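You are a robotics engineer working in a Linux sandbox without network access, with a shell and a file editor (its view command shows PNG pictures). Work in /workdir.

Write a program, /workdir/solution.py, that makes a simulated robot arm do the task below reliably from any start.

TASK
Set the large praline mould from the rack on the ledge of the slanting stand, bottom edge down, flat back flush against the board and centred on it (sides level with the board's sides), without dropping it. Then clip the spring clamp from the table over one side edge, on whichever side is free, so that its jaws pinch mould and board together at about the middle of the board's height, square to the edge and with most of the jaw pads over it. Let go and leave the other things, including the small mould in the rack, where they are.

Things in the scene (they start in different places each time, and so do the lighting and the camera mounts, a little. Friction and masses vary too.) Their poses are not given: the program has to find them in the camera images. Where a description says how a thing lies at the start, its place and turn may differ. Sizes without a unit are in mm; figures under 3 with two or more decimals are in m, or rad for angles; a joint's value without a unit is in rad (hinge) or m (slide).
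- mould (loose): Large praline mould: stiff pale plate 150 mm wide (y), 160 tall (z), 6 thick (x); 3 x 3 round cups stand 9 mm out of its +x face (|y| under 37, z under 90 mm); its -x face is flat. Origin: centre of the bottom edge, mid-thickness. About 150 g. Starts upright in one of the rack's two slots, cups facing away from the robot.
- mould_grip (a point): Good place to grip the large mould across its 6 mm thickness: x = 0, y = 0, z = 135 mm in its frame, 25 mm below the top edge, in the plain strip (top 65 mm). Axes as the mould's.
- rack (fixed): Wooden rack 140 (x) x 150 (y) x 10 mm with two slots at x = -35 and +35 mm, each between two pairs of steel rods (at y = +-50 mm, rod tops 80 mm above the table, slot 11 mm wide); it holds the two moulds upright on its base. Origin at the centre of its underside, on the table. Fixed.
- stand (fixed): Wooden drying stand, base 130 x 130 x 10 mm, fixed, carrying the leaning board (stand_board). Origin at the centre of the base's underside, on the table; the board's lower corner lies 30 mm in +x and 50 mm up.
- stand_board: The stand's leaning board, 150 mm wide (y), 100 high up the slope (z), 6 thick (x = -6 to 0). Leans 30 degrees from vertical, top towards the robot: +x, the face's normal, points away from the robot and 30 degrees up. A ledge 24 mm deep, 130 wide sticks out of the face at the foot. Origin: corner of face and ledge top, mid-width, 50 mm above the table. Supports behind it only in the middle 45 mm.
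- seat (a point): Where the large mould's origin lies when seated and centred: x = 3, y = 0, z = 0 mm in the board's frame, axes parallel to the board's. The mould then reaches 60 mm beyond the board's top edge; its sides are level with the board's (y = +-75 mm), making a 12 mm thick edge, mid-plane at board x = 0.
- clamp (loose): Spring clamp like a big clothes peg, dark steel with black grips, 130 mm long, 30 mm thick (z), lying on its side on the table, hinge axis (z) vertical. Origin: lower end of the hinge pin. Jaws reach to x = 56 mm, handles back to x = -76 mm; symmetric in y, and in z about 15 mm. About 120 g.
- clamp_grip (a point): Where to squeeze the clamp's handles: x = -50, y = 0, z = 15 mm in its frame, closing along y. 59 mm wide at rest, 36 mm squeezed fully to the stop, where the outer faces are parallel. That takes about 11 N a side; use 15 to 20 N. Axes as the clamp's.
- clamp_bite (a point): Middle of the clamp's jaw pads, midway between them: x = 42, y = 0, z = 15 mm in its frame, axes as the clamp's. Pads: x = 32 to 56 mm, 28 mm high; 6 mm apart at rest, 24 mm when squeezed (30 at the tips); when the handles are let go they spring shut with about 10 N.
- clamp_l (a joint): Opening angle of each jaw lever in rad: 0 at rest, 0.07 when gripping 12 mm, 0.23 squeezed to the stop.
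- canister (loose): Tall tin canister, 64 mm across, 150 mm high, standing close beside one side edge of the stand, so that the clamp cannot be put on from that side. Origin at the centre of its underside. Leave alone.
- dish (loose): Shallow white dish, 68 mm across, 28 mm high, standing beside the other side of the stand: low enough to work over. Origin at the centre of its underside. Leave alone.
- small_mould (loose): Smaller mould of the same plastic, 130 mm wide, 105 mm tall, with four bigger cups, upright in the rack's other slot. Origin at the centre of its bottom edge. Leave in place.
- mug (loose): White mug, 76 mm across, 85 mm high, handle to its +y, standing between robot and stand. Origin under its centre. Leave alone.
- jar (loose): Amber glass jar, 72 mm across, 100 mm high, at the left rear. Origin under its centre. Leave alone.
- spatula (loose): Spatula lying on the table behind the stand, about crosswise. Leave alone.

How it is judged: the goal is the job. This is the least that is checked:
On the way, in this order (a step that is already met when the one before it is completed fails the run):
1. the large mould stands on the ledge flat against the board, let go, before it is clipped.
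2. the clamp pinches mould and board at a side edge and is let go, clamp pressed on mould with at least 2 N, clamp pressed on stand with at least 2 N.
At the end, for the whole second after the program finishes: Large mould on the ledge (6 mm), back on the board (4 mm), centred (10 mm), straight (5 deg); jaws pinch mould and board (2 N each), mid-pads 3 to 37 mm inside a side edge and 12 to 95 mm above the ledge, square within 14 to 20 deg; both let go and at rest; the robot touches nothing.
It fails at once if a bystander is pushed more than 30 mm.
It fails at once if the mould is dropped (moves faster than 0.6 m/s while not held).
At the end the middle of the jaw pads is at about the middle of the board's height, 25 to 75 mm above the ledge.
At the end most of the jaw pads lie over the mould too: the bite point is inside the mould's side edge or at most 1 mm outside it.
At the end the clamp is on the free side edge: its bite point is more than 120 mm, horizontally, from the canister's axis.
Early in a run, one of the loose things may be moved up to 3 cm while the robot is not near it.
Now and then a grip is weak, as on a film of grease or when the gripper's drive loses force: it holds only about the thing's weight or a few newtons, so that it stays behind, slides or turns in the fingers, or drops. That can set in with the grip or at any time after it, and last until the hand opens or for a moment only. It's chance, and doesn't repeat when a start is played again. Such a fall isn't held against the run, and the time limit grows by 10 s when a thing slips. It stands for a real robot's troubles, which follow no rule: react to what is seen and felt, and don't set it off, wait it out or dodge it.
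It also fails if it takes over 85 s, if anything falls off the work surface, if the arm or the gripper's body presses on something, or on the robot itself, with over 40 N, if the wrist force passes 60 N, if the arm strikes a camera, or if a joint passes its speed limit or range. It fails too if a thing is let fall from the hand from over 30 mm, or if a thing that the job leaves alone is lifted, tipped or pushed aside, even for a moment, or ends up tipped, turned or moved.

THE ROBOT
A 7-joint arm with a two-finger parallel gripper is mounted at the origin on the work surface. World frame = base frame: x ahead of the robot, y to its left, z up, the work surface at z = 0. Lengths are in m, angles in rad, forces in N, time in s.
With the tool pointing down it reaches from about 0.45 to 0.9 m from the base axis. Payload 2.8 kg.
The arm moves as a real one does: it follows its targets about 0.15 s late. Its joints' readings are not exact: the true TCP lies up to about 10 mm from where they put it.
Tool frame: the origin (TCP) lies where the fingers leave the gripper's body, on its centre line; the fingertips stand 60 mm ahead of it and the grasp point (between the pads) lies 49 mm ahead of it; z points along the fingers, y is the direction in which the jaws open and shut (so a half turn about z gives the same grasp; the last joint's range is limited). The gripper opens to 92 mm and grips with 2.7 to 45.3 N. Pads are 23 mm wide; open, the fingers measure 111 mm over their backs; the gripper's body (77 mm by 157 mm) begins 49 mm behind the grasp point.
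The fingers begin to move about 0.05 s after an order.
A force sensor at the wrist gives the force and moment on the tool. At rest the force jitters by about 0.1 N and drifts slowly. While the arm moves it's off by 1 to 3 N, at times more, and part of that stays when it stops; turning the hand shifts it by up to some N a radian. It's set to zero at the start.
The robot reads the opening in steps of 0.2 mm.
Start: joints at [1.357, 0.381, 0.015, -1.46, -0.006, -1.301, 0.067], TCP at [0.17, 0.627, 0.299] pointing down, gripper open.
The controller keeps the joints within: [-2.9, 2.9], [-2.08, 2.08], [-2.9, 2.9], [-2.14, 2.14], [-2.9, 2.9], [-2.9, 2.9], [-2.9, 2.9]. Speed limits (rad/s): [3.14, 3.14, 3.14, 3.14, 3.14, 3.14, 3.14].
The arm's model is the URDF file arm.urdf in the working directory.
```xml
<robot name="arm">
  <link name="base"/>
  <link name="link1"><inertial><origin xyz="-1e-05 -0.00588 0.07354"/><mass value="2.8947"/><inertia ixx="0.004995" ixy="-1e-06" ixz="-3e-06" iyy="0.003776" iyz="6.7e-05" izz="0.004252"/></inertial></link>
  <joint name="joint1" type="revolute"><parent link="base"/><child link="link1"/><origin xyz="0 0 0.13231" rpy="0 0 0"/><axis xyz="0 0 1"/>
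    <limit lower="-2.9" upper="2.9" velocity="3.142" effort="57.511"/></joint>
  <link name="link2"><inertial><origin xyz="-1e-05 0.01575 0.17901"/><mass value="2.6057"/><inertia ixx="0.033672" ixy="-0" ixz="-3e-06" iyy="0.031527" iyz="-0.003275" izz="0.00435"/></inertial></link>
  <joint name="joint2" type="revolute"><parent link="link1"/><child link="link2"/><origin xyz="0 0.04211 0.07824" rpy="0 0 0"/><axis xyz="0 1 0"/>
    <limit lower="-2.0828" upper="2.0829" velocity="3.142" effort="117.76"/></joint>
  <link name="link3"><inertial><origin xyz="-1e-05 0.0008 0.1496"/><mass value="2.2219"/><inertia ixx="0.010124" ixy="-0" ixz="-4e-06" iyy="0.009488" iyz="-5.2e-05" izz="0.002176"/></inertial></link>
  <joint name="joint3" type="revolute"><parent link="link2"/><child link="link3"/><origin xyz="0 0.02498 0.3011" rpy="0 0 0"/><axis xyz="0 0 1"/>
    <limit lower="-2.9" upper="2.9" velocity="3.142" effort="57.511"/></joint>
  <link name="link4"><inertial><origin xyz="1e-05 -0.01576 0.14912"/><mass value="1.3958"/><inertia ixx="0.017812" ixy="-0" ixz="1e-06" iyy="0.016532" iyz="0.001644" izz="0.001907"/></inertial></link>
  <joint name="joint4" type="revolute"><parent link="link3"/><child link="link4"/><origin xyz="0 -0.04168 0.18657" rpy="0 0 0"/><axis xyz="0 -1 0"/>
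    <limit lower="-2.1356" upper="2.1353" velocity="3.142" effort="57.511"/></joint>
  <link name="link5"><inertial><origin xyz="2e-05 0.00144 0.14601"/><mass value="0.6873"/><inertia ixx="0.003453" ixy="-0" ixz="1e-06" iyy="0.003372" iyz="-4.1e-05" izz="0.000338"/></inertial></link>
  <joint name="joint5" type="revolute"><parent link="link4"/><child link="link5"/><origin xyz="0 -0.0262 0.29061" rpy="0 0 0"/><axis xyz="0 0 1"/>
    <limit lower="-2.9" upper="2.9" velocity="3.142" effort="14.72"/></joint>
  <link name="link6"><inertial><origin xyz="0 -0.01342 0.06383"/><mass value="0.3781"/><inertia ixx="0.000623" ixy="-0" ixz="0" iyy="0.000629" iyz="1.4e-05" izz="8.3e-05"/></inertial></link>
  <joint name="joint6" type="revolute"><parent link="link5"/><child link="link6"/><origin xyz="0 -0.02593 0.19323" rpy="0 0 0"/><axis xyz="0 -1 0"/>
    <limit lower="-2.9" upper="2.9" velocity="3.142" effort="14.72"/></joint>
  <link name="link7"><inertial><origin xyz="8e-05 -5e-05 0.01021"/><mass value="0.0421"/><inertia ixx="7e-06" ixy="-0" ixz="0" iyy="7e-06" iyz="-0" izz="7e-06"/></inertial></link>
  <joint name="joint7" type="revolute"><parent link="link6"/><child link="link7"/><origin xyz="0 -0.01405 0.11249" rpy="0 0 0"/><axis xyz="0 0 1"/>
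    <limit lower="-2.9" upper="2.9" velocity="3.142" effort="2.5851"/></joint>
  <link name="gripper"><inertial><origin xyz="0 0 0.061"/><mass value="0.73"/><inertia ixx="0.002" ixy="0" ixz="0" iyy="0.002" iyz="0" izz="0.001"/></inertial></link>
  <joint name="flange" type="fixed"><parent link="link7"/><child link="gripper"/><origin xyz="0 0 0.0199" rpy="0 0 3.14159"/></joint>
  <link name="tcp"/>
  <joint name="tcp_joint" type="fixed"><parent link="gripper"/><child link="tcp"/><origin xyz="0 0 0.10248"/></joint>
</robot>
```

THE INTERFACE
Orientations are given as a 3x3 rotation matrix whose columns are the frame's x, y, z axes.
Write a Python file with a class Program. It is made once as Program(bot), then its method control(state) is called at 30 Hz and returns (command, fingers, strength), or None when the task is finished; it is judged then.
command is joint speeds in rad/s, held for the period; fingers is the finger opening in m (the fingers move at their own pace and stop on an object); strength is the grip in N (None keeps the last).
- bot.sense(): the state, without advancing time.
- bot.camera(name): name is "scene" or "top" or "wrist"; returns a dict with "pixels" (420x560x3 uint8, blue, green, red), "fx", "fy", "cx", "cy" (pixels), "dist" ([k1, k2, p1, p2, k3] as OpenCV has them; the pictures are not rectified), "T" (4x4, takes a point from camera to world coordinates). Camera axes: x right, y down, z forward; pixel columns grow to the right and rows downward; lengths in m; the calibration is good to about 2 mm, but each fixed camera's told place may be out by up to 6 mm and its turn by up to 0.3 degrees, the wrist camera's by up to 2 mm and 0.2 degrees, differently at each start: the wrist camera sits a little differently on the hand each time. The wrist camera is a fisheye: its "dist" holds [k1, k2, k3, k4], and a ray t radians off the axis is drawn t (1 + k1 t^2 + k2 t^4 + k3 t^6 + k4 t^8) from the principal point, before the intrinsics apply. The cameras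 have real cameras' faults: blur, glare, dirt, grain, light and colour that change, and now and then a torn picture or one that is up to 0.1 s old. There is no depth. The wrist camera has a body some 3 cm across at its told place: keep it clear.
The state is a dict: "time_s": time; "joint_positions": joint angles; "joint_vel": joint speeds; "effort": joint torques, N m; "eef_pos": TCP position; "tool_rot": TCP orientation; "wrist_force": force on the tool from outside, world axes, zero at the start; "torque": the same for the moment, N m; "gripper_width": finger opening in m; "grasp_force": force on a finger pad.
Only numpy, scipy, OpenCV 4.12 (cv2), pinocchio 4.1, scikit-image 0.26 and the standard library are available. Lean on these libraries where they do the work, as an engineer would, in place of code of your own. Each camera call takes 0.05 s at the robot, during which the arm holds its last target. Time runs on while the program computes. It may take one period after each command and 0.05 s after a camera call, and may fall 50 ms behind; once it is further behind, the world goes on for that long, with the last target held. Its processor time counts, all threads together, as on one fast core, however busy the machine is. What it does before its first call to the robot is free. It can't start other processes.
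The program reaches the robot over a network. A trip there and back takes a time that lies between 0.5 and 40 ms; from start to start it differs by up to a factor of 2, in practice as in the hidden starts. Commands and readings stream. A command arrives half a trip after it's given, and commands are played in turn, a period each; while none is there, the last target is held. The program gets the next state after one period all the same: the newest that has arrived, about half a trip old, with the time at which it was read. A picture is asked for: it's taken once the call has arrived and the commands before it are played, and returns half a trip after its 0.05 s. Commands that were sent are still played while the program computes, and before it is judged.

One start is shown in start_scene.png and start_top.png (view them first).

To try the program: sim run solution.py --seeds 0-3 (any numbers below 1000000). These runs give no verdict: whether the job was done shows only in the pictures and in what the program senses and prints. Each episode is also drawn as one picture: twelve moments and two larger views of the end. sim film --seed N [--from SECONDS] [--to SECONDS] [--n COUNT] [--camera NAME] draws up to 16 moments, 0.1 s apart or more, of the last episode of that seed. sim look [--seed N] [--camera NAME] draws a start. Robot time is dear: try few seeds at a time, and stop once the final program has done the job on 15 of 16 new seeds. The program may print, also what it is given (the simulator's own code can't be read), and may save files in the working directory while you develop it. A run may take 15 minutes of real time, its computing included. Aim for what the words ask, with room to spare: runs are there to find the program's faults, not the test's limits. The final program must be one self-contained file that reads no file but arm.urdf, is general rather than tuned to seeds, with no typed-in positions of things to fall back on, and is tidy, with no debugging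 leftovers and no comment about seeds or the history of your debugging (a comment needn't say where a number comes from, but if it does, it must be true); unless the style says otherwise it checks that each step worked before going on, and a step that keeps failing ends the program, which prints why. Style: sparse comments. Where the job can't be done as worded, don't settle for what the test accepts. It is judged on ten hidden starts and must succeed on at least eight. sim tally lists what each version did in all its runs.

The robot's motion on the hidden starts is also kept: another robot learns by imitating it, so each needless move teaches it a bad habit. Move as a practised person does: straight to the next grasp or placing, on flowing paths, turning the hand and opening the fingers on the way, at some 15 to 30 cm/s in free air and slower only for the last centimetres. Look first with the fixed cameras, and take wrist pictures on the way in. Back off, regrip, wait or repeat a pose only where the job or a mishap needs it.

View /workdir/start_scene.png

View /workdir/start_top.png

```bash
cd /workdir; ls -la; sim --help; sim run --help; sim film --help; sim look --help; nproc; python3 -V; cat arm.urdf | head -5
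```

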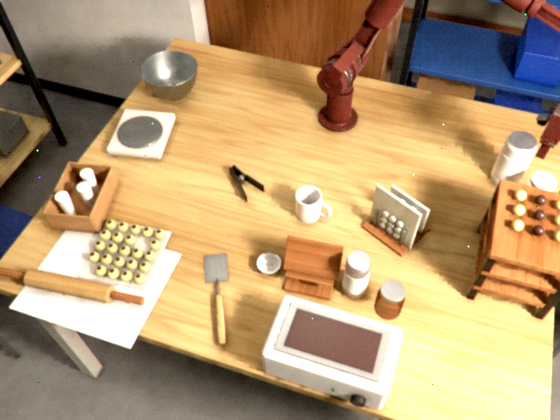

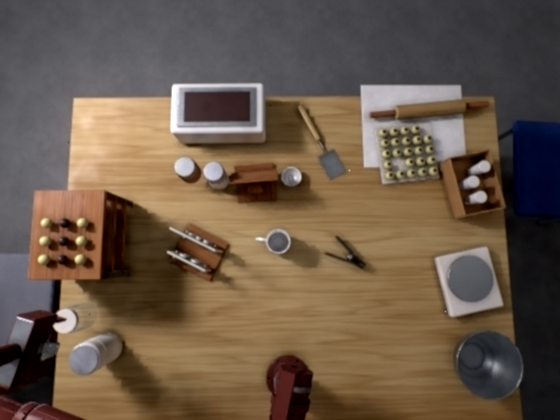

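```text
total 628
drwxr-xr-x  3 agent agent   4096 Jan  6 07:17 .
drwxr-xr-x 23 root  root    4096 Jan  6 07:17 ..
-rw-r--r--  1 agent agent   3458 Jan  1  1970 arm.urdf
drwxr-xr-x  2 agent agent   4096 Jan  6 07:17 pics
-rw-r--r--  1 agent agent 356593 Jan  1  1970 start_scene.png
-rw-r--r--  1 agent agent 266170 Jan  1  1970 start_top.png
usage: sim [-h] {run,look,film,tally} ...

positional arguments:
  {run,look,film,tally}

options:
  -h, --help            show this help message and exit
usage: sim run [-h] [--seeds SEEDS] [--film] program

positional arguments:
  program

options:
  -h, --help     show this help message and exit
  --seeds SEEDS
  --film
usage: sim film [-h] [--seed SEED] [--from START] [--to STOP] [--n N]
                [--camera CAMERA]

options:
  -h, --help       show this help message and exit
  --seed SEED
  --from START
  --to STOP
  --n N
  --camera CAMERA
usage: sim look [-h] [--seed SEED] [--camera CAMERA]

options:
  -h, --help       show this help message and exit
  --seed SEED
  --camera CAMERA
4
Python 3.13.15
<robot name="arm">
  <link name="base"/>
  <link name="link1"><inertial><origin xyz="-1e-05 -0.00588 0.07354"/><mass value="2.8947"/><inertia ixx="0.004995" ixy="-1e-06" ixz="-3e-06" iyy="0.003776" iyz="6.7e-05" izz="0.004252"/></inertial></link>
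  <joint name="joint1" type="revolute"><parent link="base"/><child link="link1"/><origin xyz="0 0 0.13231" rpy="0 0 0"/><axis xyz="0 0 1"/>
    <limit lower="-2.9" upper="2.9" velocity="3.142" effort="57.511"/></joint>
```

```bash
cd /workdir; mkdir -p d; cat > grab.py <<'E'
import numpy as np, pickle, time, os, sys
class Program:
    def __init__(s, bot):
        s.bot=bot
        d={}
        for n in ['scene','top','wrist']:
            d[n]=bot.camera(n)
        d['top2']=bot.camera('top'); d['scene2']=bot.camera('scene')
        d['state']=bot.sense()
        np.set_printoptions(precision=4,suppress=True)
        for n in ['scene','top','wrist']:
            print(n,{k:v for k,v in d[n].items() if k!='pixels'})
        print(d['state'], sys.argv, os.getcwd(), [a for a in dir(bot) if a[0]!='_'])
        pickle.dump(d,open('d/g%d.pkl'%(time.time()*10),'wb'))
    def control(s,st): return None
E
time sim run grab.py --seeds 0-1; ls d pics; sim look --seed 2; sim tally
```

```text
seed 0: ran (1.59 s)
  peaks (forces smoothed over 0.04 s; joint_speed as a share of its limit): {'wrist_N': 0.2, 'joint_speed': 0.0}
  printed:
    scene {'fx': 529.4333333333334, 'fy': 529.4333333333334, 'cx': 294.20000000000005, 'cy': 221.98333333333332, 'dist': array([-0.0024,  0.    ,  0.    ,  0.    ,  0.    ]), 'T': array([[-0.3075,  0.7724, -0.5558,  1.357 ],
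           [ 0.9515,  0.2538, -0.1737,  0.2874],
           [ 0.0068, -0.5823, -0.813 ,  1.3031],
           [ 0.    ,  0.    ,  0.    ,  1.    ]])}
    top {'fx': 384.58, 'fy': 384.58, 'cx': 279.5, 'cy': 209.5, 'dist': array([-0.05,  0.06,  0.  ,  0.  ,  0.  ]), 'T': array([[-0.0073, -0.988 ,  0.1545,  0.3673],
           [-1.    ,  0.007 , -0.0027,  0.0161],
           [ 0.0016, -0.1545, -0.988 ,  1.2913],
           [ 0.    ,  0.    ,  0.    ,  1.    ]])}
    wrist {'fx': 216.4995, 'fy': 216.559, 'cx': 278.4185, 'cy': 210.858, 'dist': array([-0.0237,  0.0026, -0.002 ,  0.0001]), 'T': array([[ 0.9649, -0.2474, -0.088 ,  0.1984],
           [-0.2625, -0.9137, -0.3101,  0.7077],
           [-0.0037,  0.3223, -0.9466,  0.3782],
           [ 0.    ,  0.    ,  0.    ,  1.    ]])}
    {'time_s': 0.2917, 'joint_positions': array([ 1.3561,  0.3837,  0.0177, -1.4626, -0.0031, -1.2982,  0.0683]), 'joint_vel': array([-0.0029, -0.0019, -0.0018, -0.0003, -0.0018,  0.0045, -0.0024]), 'effort': array([  0.0743, -21.1473,  -1.0861,   9.7406,  -0.4782,  -0.1058,
             0.0068]), 'eef_pos': array([0.169 , 0.6276, 0.2957]), 'tool_rot': array([[ 0.2626,  0.9649, -0.0041],
           [ 0.9649, -0.2626, -0.0021],
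           [-0.0031, -0.0035, -1.    ]]), 'wrist_force': array([ 0.035 , -0.3339, -0.0018]), 'torque': array([-0.0013,  0.0013, -0.0016]), 'grasp_force': 0.0, 'gripper_width': 0.09163} ['-c', '4', 'grab.py'] /workdir ['PlanningError', 'camera', 'sense']
seed 1: ran (1.61 s)
  peaks (forces smoothed over 0.04 s; joint_speed as a share of its limit): {'wrist_N': 0.2, 'joint_speed': 0.0}
  printed:
    scene {'fx': 529.4333333333334, 'fy': 529.4333333333334, 'cx': 294.20000000000005, 'cy': 221.98333333333332, 'dist': array([-0.0024,  0.    ,  0.    ,  0.    ,  0.    ]), 'T': array([[-0.2755,  0.7767, -0.5664,  1.3598],
           [ 0.9613,  0.2265, -0.157 ,  0.266 ],
           [ 0.0064, -0.5877, -0.8091,  1.2648],
           [ 0.    ,  0.    ,  0.    ,  1.    ]])}
    top {'fx': 384.58, 'fy': 384.58, 'cx': 279.5, 'cy': 209.5, 'dist': array([-0.05,  0.06,  0.  ,  0.  ,  0.  ]), 'T': array([[-0.0199, -0.9865,  0.1627,  0.3498],
           [-0.9998,  0.0204,  0.0009,  0.0267],
           [-0.0042, -0.1626, -0.9867,  1.3123],
           [ 0.    ,  0.    ,  0.    ,  1.    ]])}
    wrist {'fx': 216.4995, 'fy': 216.559, 'cx': 278.4185, 'cy': 210.858, 'dist': array([-0.0237,  0.0026, -0.002 ,  0.0001]), 'T': array([[ 0.9649, -0.2474, -0.088 ,  0.1984],
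           [-0.2625, -0.9137, -0.3101,  0.7077],
           [-0.0037,  0.3223, -0.9466,  0.3782],
           [ 0.    ,  0.    ,  0.    ,  1.    ]])}
    {'time_s': 0.3083, 'joint_positions': array([ 1.3561,  0.3837,  0.0177, -1.4625, -0.0031, -1.2982,  0.0683]), 'joint_vel': array([-0.0002,  0.0011, -0.0009, -0.0007, -0.0032,  0.0033,  0.0008]), 'effort': array([  0.0416, -21.1116,  -0.9956,   9.7986,  -0.5741,  -0.0524,
            -0.0389]), 'eef_pos': array([0.169 , 0.6276, 0.2957]), 'tool_rot': array([[ 0.2626,  0.9649, -0.0041],
           [ 0.9649, -0.2626, -0.002 ],
           [-0.003 , -0.0034, -1.    ]]), 'wrist_force': array([0.0185, 0.2216, 0.2335]), 'torque': array([ 0.009 , -0.0004,  0.0016]), 'grasp_force': 0.0, 'gripper_width': 0.09163} ['-c', '7', 'grab.py'] /workdir ['PlanningError', 'camera', 'sense']
2 run
d:
g17992198686.pkl

pics:
picture: /workdir/pics/look_1.png
version 1, grab.py: 2 runs, on seeds 0-1; peak wrist force 0 N, highest fall 0 mm, largest shift of a thing to be left alone 0 mm
The program as it stands hasn't run.

real	0m3.790s
user	0m0.017s
sys	0m0.009s
```

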